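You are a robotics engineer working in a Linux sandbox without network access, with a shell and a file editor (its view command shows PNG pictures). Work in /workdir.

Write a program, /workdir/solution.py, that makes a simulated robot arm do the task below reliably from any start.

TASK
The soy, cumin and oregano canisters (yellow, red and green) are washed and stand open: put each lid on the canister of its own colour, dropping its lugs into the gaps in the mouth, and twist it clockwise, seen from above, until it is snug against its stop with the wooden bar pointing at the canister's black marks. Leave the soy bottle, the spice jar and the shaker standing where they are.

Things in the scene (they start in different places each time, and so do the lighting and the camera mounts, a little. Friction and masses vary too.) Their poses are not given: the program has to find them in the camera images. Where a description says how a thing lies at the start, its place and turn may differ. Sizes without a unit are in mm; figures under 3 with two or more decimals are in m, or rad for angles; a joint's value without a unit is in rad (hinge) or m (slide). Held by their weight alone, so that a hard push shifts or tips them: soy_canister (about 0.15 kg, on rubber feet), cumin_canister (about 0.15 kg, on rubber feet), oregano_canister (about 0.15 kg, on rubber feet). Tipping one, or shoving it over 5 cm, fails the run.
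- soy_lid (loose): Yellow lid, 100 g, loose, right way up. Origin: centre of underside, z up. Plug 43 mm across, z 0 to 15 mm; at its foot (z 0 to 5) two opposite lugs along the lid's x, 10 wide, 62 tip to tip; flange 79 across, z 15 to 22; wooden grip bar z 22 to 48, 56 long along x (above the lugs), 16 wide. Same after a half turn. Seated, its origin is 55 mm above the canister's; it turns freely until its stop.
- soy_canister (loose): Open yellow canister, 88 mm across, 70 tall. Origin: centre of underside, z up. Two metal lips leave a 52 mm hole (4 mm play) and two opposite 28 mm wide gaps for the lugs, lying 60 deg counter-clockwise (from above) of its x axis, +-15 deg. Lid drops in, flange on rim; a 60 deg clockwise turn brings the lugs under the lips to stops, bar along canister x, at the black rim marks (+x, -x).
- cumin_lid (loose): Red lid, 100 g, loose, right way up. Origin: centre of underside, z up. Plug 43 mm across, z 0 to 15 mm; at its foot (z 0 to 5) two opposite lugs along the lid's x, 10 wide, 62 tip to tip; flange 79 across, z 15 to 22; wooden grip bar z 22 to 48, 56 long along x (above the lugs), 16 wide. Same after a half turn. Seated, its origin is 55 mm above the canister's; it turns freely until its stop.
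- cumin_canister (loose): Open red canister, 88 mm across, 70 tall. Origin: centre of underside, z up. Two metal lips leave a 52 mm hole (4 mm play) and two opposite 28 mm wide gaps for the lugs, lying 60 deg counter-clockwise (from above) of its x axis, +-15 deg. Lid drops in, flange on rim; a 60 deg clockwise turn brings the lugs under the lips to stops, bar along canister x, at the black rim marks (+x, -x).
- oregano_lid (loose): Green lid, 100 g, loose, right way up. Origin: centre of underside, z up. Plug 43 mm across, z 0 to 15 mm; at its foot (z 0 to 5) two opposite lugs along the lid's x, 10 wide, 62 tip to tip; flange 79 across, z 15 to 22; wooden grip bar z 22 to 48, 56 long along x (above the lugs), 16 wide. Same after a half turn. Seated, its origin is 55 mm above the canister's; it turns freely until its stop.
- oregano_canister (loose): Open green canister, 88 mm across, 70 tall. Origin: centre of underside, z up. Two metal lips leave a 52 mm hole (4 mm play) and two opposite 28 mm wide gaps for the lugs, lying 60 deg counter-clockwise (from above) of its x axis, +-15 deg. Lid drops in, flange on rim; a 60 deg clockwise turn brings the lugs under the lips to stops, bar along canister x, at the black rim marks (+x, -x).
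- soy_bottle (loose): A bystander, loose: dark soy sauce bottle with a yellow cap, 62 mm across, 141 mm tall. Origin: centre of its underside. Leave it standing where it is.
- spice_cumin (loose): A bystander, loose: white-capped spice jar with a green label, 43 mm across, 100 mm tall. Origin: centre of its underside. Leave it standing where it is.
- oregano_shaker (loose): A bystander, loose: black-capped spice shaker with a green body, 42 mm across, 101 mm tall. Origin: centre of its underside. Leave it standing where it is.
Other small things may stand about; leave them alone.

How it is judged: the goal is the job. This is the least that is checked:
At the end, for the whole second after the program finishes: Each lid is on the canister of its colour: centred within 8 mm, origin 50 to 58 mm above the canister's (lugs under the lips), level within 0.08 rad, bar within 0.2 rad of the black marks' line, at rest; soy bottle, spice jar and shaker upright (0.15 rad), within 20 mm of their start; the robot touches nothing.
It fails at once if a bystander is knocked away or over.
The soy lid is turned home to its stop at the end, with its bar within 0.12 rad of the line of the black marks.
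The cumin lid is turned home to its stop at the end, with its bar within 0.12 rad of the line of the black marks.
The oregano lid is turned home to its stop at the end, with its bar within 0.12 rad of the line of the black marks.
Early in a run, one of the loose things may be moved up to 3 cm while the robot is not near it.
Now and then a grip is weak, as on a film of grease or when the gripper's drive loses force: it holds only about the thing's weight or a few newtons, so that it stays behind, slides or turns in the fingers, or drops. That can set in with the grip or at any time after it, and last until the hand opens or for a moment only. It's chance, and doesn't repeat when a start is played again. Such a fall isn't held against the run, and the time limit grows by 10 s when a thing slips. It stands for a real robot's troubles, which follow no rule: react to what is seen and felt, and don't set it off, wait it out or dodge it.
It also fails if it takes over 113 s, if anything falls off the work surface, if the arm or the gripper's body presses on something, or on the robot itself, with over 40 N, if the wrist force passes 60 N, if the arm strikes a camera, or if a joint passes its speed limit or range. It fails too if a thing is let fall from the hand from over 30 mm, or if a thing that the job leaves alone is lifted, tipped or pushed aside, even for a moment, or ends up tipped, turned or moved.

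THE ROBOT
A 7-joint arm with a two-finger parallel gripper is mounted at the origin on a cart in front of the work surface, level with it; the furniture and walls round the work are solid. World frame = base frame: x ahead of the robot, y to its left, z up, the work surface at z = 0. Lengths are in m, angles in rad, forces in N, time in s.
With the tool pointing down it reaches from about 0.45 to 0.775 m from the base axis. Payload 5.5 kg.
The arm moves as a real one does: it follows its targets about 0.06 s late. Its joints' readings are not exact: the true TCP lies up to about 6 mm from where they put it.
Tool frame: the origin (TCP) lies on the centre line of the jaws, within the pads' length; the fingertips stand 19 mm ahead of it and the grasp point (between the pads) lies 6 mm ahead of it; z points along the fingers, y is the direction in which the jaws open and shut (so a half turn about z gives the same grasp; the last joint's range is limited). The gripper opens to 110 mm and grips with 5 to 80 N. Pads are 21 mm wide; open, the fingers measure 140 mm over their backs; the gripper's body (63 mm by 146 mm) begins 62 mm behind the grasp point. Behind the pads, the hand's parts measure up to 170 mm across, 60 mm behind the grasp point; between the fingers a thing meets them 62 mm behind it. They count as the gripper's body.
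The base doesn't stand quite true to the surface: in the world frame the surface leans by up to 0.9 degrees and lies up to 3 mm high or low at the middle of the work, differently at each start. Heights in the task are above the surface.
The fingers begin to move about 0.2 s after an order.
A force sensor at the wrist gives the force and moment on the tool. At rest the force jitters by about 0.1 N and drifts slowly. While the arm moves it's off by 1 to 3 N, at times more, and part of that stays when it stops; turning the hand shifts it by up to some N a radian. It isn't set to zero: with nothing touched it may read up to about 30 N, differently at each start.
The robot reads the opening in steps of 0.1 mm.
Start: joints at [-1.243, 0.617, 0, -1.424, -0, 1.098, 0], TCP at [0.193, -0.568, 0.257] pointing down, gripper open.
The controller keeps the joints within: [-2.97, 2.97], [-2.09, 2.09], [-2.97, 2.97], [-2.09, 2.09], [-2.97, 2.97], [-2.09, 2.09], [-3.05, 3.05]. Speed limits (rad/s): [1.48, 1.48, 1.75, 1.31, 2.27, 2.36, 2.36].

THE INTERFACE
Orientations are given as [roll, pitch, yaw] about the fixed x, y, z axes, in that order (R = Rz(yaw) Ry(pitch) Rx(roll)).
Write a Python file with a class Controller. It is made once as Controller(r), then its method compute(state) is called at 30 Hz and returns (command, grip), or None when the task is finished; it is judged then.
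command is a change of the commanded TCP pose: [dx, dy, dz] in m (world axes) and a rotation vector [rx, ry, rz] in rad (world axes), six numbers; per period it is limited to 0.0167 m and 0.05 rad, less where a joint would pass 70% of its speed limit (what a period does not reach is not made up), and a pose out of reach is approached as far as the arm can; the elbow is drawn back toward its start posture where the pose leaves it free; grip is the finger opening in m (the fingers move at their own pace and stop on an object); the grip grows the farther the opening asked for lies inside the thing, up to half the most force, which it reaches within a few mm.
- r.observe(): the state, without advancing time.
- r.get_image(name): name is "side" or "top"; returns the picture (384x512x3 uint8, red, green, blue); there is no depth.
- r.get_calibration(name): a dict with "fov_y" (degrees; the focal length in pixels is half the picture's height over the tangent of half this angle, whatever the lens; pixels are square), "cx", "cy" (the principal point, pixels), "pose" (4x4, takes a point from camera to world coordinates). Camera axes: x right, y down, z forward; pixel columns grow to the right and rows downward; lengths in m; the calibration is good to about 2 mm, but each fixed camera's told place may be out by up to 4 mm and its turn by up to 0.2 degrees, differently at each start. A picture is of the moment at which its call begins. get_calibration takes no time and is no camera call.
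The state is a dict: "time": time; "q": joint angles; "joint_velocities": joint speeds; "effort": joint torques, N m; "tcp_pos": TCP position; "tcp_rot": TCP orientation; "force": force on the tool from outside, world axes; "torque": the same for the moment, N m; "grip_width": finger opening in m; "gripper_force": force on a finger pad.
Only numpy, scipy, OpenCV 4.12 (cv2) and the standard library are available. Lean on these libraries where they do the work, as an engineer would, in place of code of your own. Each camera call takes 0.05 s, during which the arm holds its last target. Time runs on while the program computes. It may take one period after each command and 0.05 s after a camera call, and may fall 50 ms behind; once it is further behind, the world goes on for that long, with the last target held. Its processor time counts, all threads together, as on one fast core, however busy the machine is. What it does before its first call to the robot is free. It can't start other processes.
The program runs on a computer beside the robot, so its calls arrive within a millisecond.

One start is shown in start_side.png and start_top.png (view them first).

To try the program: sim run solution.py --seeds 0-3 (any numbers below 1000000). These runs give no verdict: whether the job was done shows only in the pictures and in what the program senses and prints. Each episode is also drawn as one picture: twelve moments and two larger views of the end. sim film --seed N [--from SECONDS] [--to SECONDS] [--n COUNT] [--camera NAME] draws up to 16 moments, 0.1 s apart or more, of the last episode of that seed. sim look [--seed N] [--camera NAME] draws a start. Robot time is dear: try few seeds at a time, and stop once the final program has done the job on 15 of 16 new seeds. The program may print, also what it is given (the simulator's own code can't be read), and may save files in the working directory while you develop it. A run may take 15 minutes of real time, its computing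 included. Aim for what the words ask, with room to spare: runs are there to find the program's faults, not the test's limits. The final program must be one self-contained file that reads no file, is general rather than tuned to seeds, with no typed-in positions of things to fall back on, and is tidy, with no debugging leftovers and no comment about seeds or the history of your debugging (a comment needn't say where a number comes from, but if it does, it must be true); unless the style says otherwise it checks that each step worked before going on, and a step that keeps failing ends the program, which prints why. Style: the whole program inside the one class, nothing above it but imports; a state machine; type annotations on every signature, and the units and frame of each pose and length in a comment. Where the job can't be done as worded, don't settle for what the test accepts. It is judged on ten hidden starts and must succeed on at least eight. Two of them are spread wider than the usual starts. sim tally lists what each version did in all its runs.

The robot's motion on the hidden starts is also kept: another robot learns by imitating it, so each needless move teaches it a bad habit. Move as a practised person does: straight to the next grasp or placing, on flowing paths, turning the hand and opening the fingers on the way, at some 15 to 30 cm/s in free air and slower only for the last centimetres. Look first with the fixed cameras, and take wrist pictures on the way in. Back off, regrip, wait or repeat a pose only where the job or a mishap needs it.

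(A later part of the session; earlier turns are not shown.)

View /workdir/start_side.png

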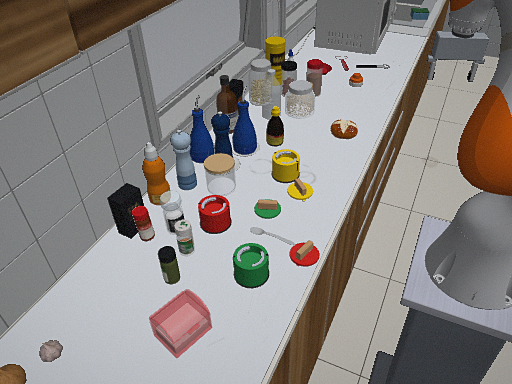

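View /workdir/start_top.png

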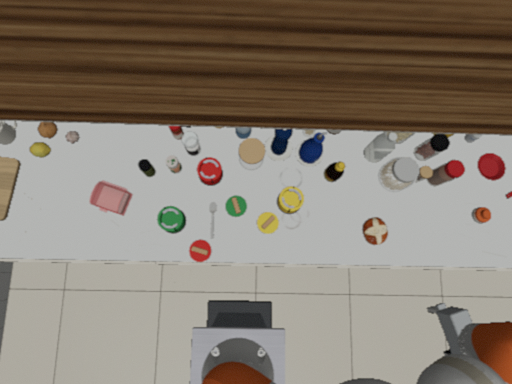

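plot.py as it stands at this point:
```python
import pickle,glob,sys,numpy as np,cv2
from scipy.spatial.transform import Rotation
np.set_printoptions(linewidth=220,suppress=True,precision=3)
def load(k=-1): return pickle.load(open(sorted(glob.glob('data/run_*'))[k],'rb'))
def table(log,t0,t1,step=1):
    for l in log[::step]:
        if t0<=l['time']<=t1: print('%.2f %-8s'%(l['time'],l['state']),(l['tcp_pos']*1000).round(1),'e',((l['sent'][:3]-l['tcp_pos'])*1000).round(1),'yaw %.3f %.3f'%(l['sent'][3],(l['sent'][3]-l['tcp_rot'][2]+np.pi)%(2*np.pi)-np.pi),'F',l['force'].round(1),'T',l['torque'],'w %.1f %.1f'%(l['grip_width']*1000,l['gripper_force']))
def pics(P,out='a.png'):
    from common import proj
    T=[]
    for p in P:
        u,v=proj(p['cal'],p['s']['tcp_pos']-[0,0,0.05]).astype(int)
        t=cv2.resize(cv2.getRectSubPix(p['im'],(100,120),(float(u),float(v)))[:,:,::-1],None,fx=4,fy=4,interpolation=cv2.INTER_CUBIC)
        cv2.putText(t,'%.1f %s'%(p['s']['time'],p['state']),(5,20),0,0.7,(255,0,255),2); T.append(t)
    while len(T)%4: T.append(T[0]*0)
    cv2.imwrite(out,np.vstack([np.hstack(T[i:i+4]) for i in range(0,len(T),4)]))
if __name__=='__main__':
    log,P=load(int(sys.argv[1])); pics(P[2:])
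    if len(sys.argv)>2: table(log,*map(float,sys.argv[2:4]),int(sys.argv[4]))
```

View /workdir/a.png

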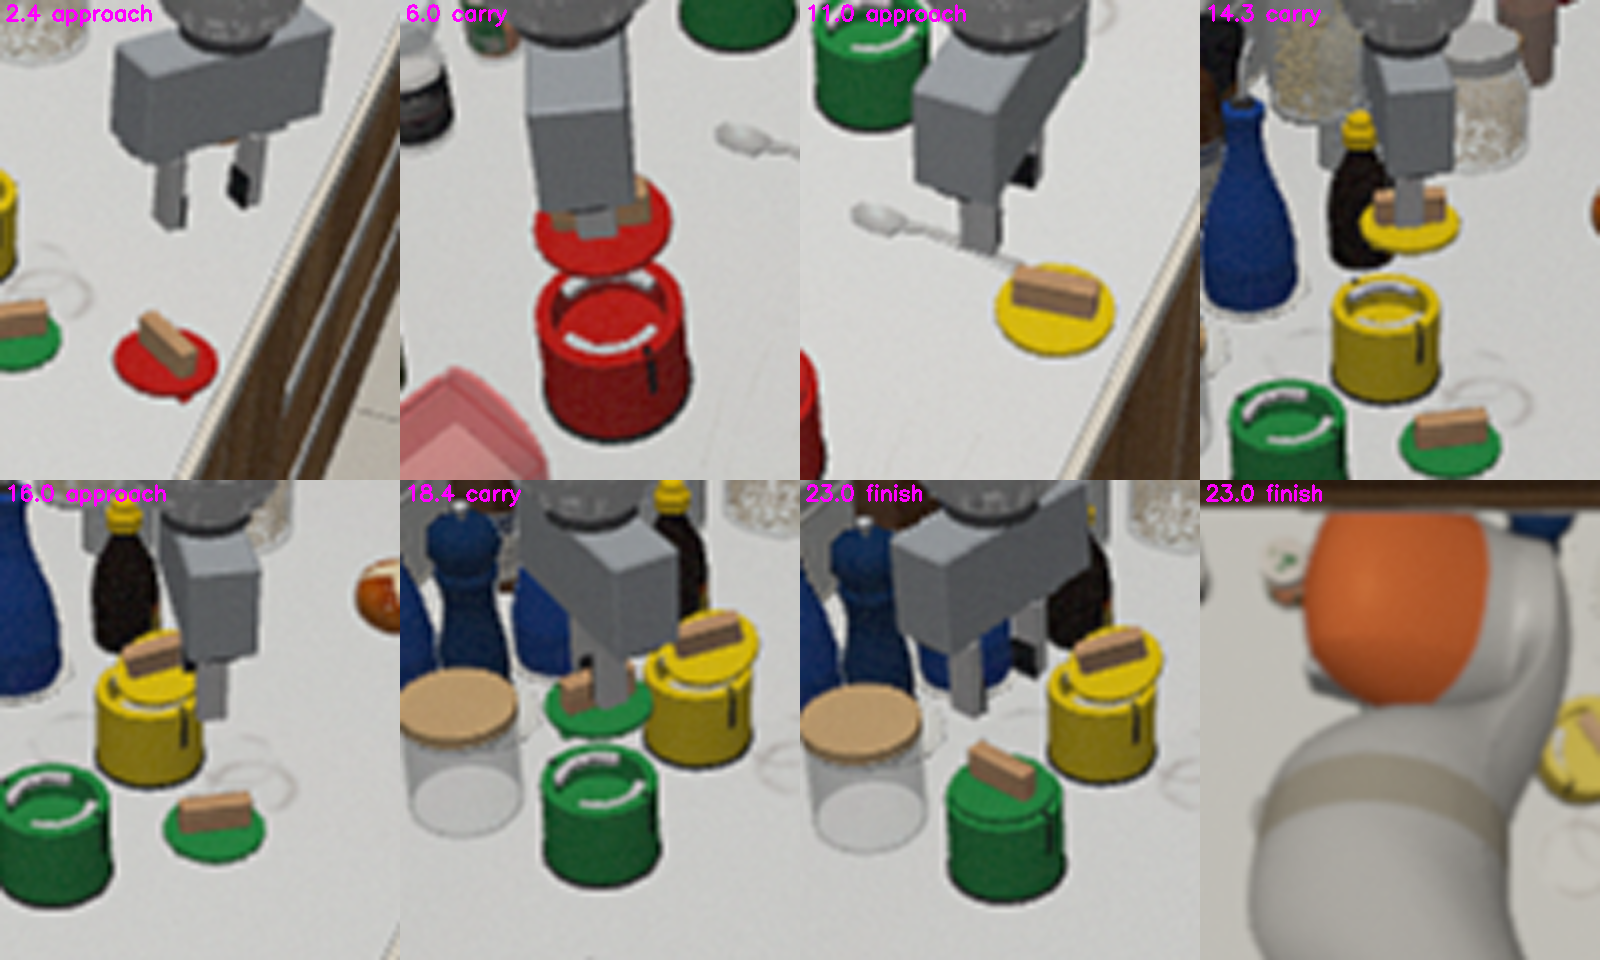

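```bash
cd /workdir; python3 plot.py -1 15.0 15.7 1; echo; python3 plot.py -1 19.3 22.4 1 | awk 'NR<22 || NR%2'
```

```text
15.00 release  [ 618.7 -193.9  116.9] e [0.1 0.  0.3] yaw 3.703 -0.000 F [0.7 6.7 4.7] T [0.095 0.771 0.039] w 15.8 40.0
15.03 release  [ 618.9 -194.   116.3] e [-0.1  0.1  0.9] yaw 3.703 -0.000 F [2.  7.2 5.7] T [0.137 0.571 0.026] w 15.8 40.0
15.07 release  [ 618.9 -193.9  116.6] e [-0.1  0.   0.6] yaw 3.703 -0.000 F [ 1.9  8.  -7.5] T [0.453 0.198 0.026] w 15.8 40.0
15.10 release  [ 618.9 -193.9  117.1] e [-0.1 -0.   0.1] yaw 3.703 -0.000 F [  2.6   7.4 -13.5] T [ 0.349 -0.057  0.042] w 15.8 40.0
15.13 release  [ 618.9 -193.9  117.2] e [-0.1 -0.  -0. ] yaw 3.703 -0.000 F [  2.3   7.1 -14.7] T [ 0.359 -0.054  0.037] w 15.8 40.0
15.17 release  [ 618.8 -193.9  117.2] e [-0. -0. -0.] yaw 3.703 -0.000 F [  2.3   7.1 -14.8] T [ 0.363 -0.056  0.048] w 15.8 40.0
15.20 release  [ 618.8 -193.9  117.2] e [ 0. -0. -0.] yaw 3.703 -0.000 F [  2.4   6.8 -14.8] T [ 0.348 -0.073  0.037] w 15.8 40.0
15.23 release  [ 618.8 -193.9  117.2] e [ 0. -0.  0.] yaw 3.703 -0.000 F [  2.6   6.7 -13.6] T [ 0.355 -0.048  0.047] w 20.6 0.0
15.27 approach [ 618.8 -193.9  117.2] e [ 0.  -0.   0.1] yaw 3.703 -0.000 F [  2.5   6.9 -13.7] T [ 0.377 -0.043  0.053] w 30.1 0.1
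15.30 approach [ 618.8 -193.9  117.2] e [ 0.  -0.   0.3] yaw 3.703 -0.000 F [  2.5   6.9 -13.6] T [ 0.336 -0.06   0.053] w 39.9 0.0
15.33 approach [ 618.8 -193.9  117.2] e [ 0.  -0.   0.8] yaw 3.703 -0.000 F [  2.5   7.  -13.9] T [ 0.353 -0.061  0.04 ] w 45.0 0.0
15.37 approach [ 618.8 -193.9  117.3] e [-0.   0.   1.8] yaw 3.703 -0.000 F [  2.6   6.7 -14.3] T [ 0.351 -0.067  0.033] w 47.4 0.0
15.40 approach [ 618.8 -193.9  117.7] e [-0.2  0.2  3.1] yaw 3.703 0.000 F [  2.6   6.7 -14.3] T [ 0.351 -0.075  0.039] w 48.8 0.0
15.43 approach [ 618.7 -193.8  118.4] e [-0.6  0.7  4.7] yaw 3.703 0.000 F [  3.    6.6 -15.1] T [ 0.354 -0.064  0.037] w 49.3 0.0
15.47 approach [ 618.5 -193.7  119.7] e [-1.3  1.6  6.1] yaw 3.703 0.000 F [  2.9   6.5 -15.2] T [ 0.341 -0.103  0.032] w 49.6 0.0
15.50 approach [ 618.2 -193.4  121.6] e [-2.4  2.8  7.4] yaw 3.703 0.001 F [  3.5   5.8 -14.3] T [ 0.3   -0.086  0.035] w 49.8 0.0
15.53 approach [ 617.5 -192.7  123.9] e [-3.9  4.4  8.2] yaw 3.704 0.001 F [  3.3   5.3 -15.2] T [ 0.277 -0.118  0.037] w 49.9 0.0
15.57 approach [ 616.4 -191.5  126.8] e [-5.7  6.5  8.4] yaw 3.704 0.001 F [  4.7   4.7 -14.2] T [ 0.268 -0.154  0.04 ] w 49.9 0.0
15.60 approach [ 614.8 -189.7  129.9] e [-7.8  8.7  8. ] yaw 3.705 0.002 F [  5.4   4.4 -13.6] T [ 0.247 -0.145  0.049] w 49.9 0.0
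15.63 approach [ 612.4 -187.1  133. ] e [-9.8 10.9  7.1] yaw 3.706 0.002 F [  5.1   4.5 -13.2] T [ 0.241 -0.168  0.046] w 49.9 0.0
15.67 approach [ 609.3 -183.7  136. ] e [-11.8  13.    5.7] yaw 3.707 0.003 F [  6.4   4.9 -13.6] T [ 0.227 -0.173  0.044] w 49.9 0.0
15.70 approach [ 605.4 -179.4  138.5] e [-13.5  14.9   4.2] yaw 3.708 0.003 F [  4.6   5.1 -12.3] T [ 0.25  -0.15   0.042] w 49.9 0.0

19.30 insert   [630.  -19.9 111.8] e [ 0.  -0.  -2.6] yaw 4.118 -0.000 F [  2.1   6.5 -14.8] T [ 0.316 -0.016  0.06 ] w 15.8 40.0
19.33 insert   [630.  -19.9 110.8] e [ 0.  -0.  -2.6] yaw 4.118 -0.000 F [  2.3   6.  -15.7] T [ 0.308 -0.002  0.056] w 15.8 40.0
19.37 insert   [630.  -19.9 109.8] e [ 0.  -0.  -2.6] yaw 4.118 -0.000 F [  2.6   6.2 -15.7] T [ 0.312 -0.004  0.067] w 15.8 40.0
19.40 insert   [630.  -19.9 108.8] e [ 0.  -0.  -2.6] yaw 4.118 -0.000 F [  2.7   6.1 -15.8] T [ 0.322 -0.009  0.058] w 15.8 40.0
19.43 insert   [630.  -19.9 107.8] e [ 0.  -0.  -2.6] yaw 4.118 -0.000 F [  2.6   6.7 -14.9] T [ 0.31  -0.026  0.056] w 15.8 40.0
19.47 insert   [630.  -19.9 106.8] e [ 0.  -0.  -2.6] yaw 4.118 -0.000 F [  2.3   6.4 -15. ] T [ 0.3   -0.028  0.069] w 15.8 40.0
19.50 insert   [630.  -19.9 105.8] e [ 0.  -0.  -2.6] yaw 4.118 -0.000 F [  3.    6.7 -14.7] T [ 0.296 -0.023  0.074] w 15.8 40.0
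19.53 insert   [630.  -19.9 104.8] e [ 0.  -0.  -2.6] yaw 4.118 -0.000 F [  2.6   6.4 -14.8] T [ 0.331 -0.028  0.065] w 15.8 40.0
19.57 twist    [630.1 -19.9 104.1] e [-0.   0.   0.3] yaw 4.118 -0.000 F [-7.1  6.3 32.4] T [0.418 2.222 0.06 ] w 15.8 40.0
19.60 twist    [630.3 -20.  104.1] e [-0.2  0.   0.3] yaw 4.117 -0.001 F [-11.5   7.   41.1] T [0.448 3.12  0.058] w 15.8 40.1
19.63 twist    [630.3 -20.  104.5] e [-0.2  0.  -0.2] yaw 4.115 -0.003 F [  1.7   7.1 -10. ] T [0.389 0.222 0.08 ] w 15.8 40.0
19.67 twist    [630.3 -19.9 104.5] e [-0.2 -0.  -0.4] yaw 4.110 -0.007 F [  3.1   6.9 -13.8] T [ 0.33  -0.04   0.058] w 15.8 40.0
19.70 twist    [630.2 -19.9 104.5] e [-0.1  0.  -0.5] yaw 4.102 -0.014 F [  3.    6.3 -10. ] T [ 0.352 -0.031  0.093] w 15.8 40.0
19.73 twist    [630.2 -19.9 104.4] e [-0.1  0.  -0.6] yaw 4.091 -0.022 F [ 2.1  6.7 -5.5] T [0.401 0.127 0.156] w 15.8 40.0
19.77 twist    [630.3 -20.  104.4] e [-0.2  0.  -0.8] yaw 4.076 -0.031 F [ 1.9  6.4 -0.9] T [0.382 0.235 0.19 ] w 15.8 40.0
19.80 twist    [630.4 -19.9 104.3] e [-0.3  0.  -1. ] yaw 4.056 -0.041 F [0.8 6.9 3.7] T [0.403 0.357 0.233] w 15.8 40.0
19.83 twist    [630.4 -20.  104.3] e [-0.4  0.  -1.2] yaw 4.033 -0.051 F [0.2 6.1 8. ] T [0.415 0.482 0.301] w 15.8 40.0
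19.87 twist    [630.6 -19.9 104.2] e [-0.5  0.  -1.3] yaw 4.007 -0.060 F [-0.2  5.5 12.4] T [0.435 0.526 0.333] w 15.8 40.1
19.90 twist    [630.7 -19.9 104.2] e [-0.6  0.  -1.4] yaw 3.979 -0.068 F [-0.7  6.  17.2] T [0.425 0.522 0.361] w 15.8 40.1
19.93 twist    [630.8 -20.  104.1] e [-0.7  0.  -1.4] yaw 3.949 -0.074 F [ 0.7  6.2 20. ] T [0.459 0.531 0.384] w 15.8 40.1
19.97 twist    [630.9 -20.  104.1] e [-0.8  0.  -1.4] yaw 3.919 -0.078 F [ 1.1  5.6 21.8] T [0.469 0.5   0.396] w 15.8 40.1
20.03 twist    [631.  -19.9 104.1] e [-1.  -0.  -1.3] yaw 3.859 -0.080 F [ 1.8  6.5 20.6] T [0.491 0.374 0.392] w 15.8 40.1
20.10 twist    [631.1 -19.9 104.1] e [-1.  -0.  -1.1] yaw 3.798 -0.080 F [ 3.3  5.6 17.2] T [0.507 0.237 0.345] w 15.8 40.1
20.17 twist    [631.  -19.9 104.2] e [-0.9 -0.  -1. ] yaw 3.738 -0.080 F [ 3.   5.9 14.3] T [0.538 0.196 0.301] w 15.8 40.1
20.23 twist    [630.9 -19.9 104.2] e [-0.8 -0.  -0.9] yaw 3.678 -0.080 F [ 1.8  6.7 10.4] T [0.54  0.189 0.272] w 15.8 40.1
20.30 twist    [630.8 -19.9 104.2] e [-0.7 -0.  -0.8] yaw 3.618 -0.080 F [3.  7.6 8.1] T [0.58  0.19  0.235] w 15.8 40.1
20.37 twist    [630.7 -19.9 104.2] e [-0.6 -0.  -0.6] yaw 3.558 -0.080 F [2.5 6.1 5.3] T [0.557 0.208 0.19 ] w 15.8 40.1
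20.43 twist    [630.6 -19.9 104.2] e [-0.5 -0.  -0.5] yaw 3.498 -0.080 F [2.4 7.4 2.2] T [0.54  0.203 0.162] w 15.8 40.0
20.50 twist    [630.5 -19.9 104.3] e [-0.4 -0.  -0.4] yaw 3.438 -0.080 F [ 1.7  6.4 -1.1] T [0.527 0.215 0.13 ] w 15.8 40.0
20.57 twist    [630.4 -19.9 104.3] e [-0.3  0.  -0.3] yaw 3.379 -0.079 F [ 2.5  6.8 -3.4] T [0.508 0.227 0.121] w 15.8 40.0
20.63 twist    [630.3 -20.  104.3] e [-0.2  0.  -0.2] yaw 3.322 -0.076 F [ 2.4  5.9 -6.3] T [0.474 0.239 0.093] w 15.8 40.0
20.70 twist    [630.2 -20.  104.4] e [-0.1  0.  -0.1] yaw 3.272 -0.069 F [ 2.8  6.7 -8.7] T [0.415 0.207 0.076] w 15.8 40.0
20.77 twist    [630.2 -20.  104.4] e [-0.1  0.  -0.1] yaw 3.231 -0.058 F [ 0.9  6.8 -9.6] T [0.384 0.188 0.067] w 15.8 40.0
20.83 twist    [630.1 -20.  104.5] e [-0.   0.  -0.1] yaw 3.199 -0.045 F [ 1.7  6.8 -9.5] T [0.374 0.15  0.062] w 15.8 40.0
20.90 twist    [630.1 -20.  104.5] e [-0.   0.  -0.1] yaw 3.175 -0.035 F [  2.    6.9 -11.4] T [0.369 0.141 0.059] w 15.8 40.0
20.97 twist    [630.1 -20.  104.5] e [-0.   0.  -0.1] yaw 3.154 -0.029 F [  2.6   6.5 -11.3] T [0.367 0.116 0.047] w 15.8 40.0
21.03 twist    [630.1 -20.  104.5] e [-0.   0.  -0.1] yaw 3.134 -0.027 F [  1.7   7.2 -10.8] T [0.38  0.105 0.044] w 15.8 40.0
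21.10 twist    [630.1 -20.  104.5] e [-0.   0.  -0.1] yaw 3.114 -0.027 F [  2.7   7.2 -10.4] T [0.378 0.102 0.047] w 15.8 40.0
21.17 twist    [630.1 -20.  104.5] e [-0.   0.  -0.1] yaw 3.094 -0.027 F [  2.7   7.  -10.2] T [0.384 0.118 0.047] w 15.8 40.0
21.23 twist    [630.1 -20.  104.5] e [-0.   0.  -0.1] yaw 3.074 -0.027 F [  3.2   7.6 -10.7] T [0.517 0.071 0.054] w 15.8 40.0
21.30 twist    [630.1 -19.9 104.5] e [-0.  -0.  -0.1] yaw 3.054 -0.027 F [  2.    8.8 -11. ] T [0.543 0.086 0.062] w 15.8 40.0
21.37 twist    [630.1 -19.9 104.5] e [-0.  -0.  -0.1] yaw 3.034 -0.027 F [  2.    7.9 -10.2] T [0.531 0.091 0.066] w 15.8 40.0
21.43 twist    [630.1 -19.9 104.5] e [-0.  -0.  -0.1] yaw 3.014 -0.027 F [  2.2   8.2 -10.4] T [0.542 0.099 0.083] w 15.8 40.0
21.50 twist    [630.1 -19.9 104.5] e [-0.  -0.  -0.1] yaw 2.994 -0.027 F [  2.2   8.  -11. ] T [0.532 0.094 0.067] w 15.8 40.0
21.57 twist    [630.1 -19.9 104.5] e [-0.  -0.  -0.1] yaw 2.974 -0.027 F [  2.5   8.5 -11. ] T [0.532 0.091 0.063] w 15.8 40.0
21.63 twist    [630.1 -19.9 104.5] e [-0.  -0.  -0.1] yaw 2.954 -0.027 F [  2.5   8.  -10.6] T [0.516 0.079 0.054] w 15.8 40.0
21.70 twist    [630.1 -19.9 104.5] e [-0.  -0.  -0.1] yaw 2.934 -0.027 F [  1.9   7.6 -10.3] T [0.529 0.08  0.064] w 15.8 40.0
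21.77 twist    [630.1 -19.9 104.5] e [-0.  -0.  -0.1] yaw 2.914 -0.026 F [ 2.6  8.8 -9.8] T [0.534 0.084 0.044] w 15.8 40.0
21.83 twist    [630.1 -19.9 104.5] e [-0.  -0.  -0.1] yaw 2.897 -0.023 F [ 3.2  8.3 -9.9] T [0.522 0.082 0.064] w 15.8 40.0
21.90 twist    [630.1 -19.9 104.5] e [-0.  -0.  -0.1] yaw 2.884 -0.019 F [ 2.2  7.9 -9.7] T [0.529 0.097 0.057] w 15.8 40.0
21.97 twist    [630.1 -20.  104.5] e [-0.   0.  -0.1] yaw 2.876 -0.012 F [ 2.   8.2 -9.9] T [0.52  0.069 0.065] w 15.8 40.0
22.03 release  [630.1 -19.9 104.5] e [-0.  -0.  -0.1] yaw 2.872 -0.007 F [ 2.   8.  -9.8] T [0.505 0.088 0.033] w 15.8 40.0
22.10 release  [630.1 -19.9 104.5] e [-0.  -0.  -0.1] yaw 2.871 -0.002 F [ 2.1  7.6 -9.7] T [0.469 0.108 0.056] w 15.8 40.0
22.17 release  [630.1 -19.9 104.5] e [-0.  -0.  -0.1] yaw 2.871 -0.001 F [  2.1   7.8 -10. ] T [0.502 0.096 0.057] w 15.8 40.0
22.23 release  [630.1 -19.9 104.5] e [-0.   0.  -0.1] yaw 2.871 -0.000 F [ 2.   7.8 -9.8] T [0.502 0.111 0.05 ] w 15.8 40.0
22.30 finish   [630.1 -19.9 104.4] e [-0. -0.  0.] yaw 2.871 -0.000 F [  3.    8.2 -13.8] T [ 0.378 -0.178 -0.014] w 30.1 0.0
22.37 finish   [630.1 -19.9 104.4] e [ 0.  -0.   0.8] yaw 2.871 -0.000 F [  3.1   8.3 -13.9] T [ 0.389 -0.172 -0.036] w 45.0 0.0
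```

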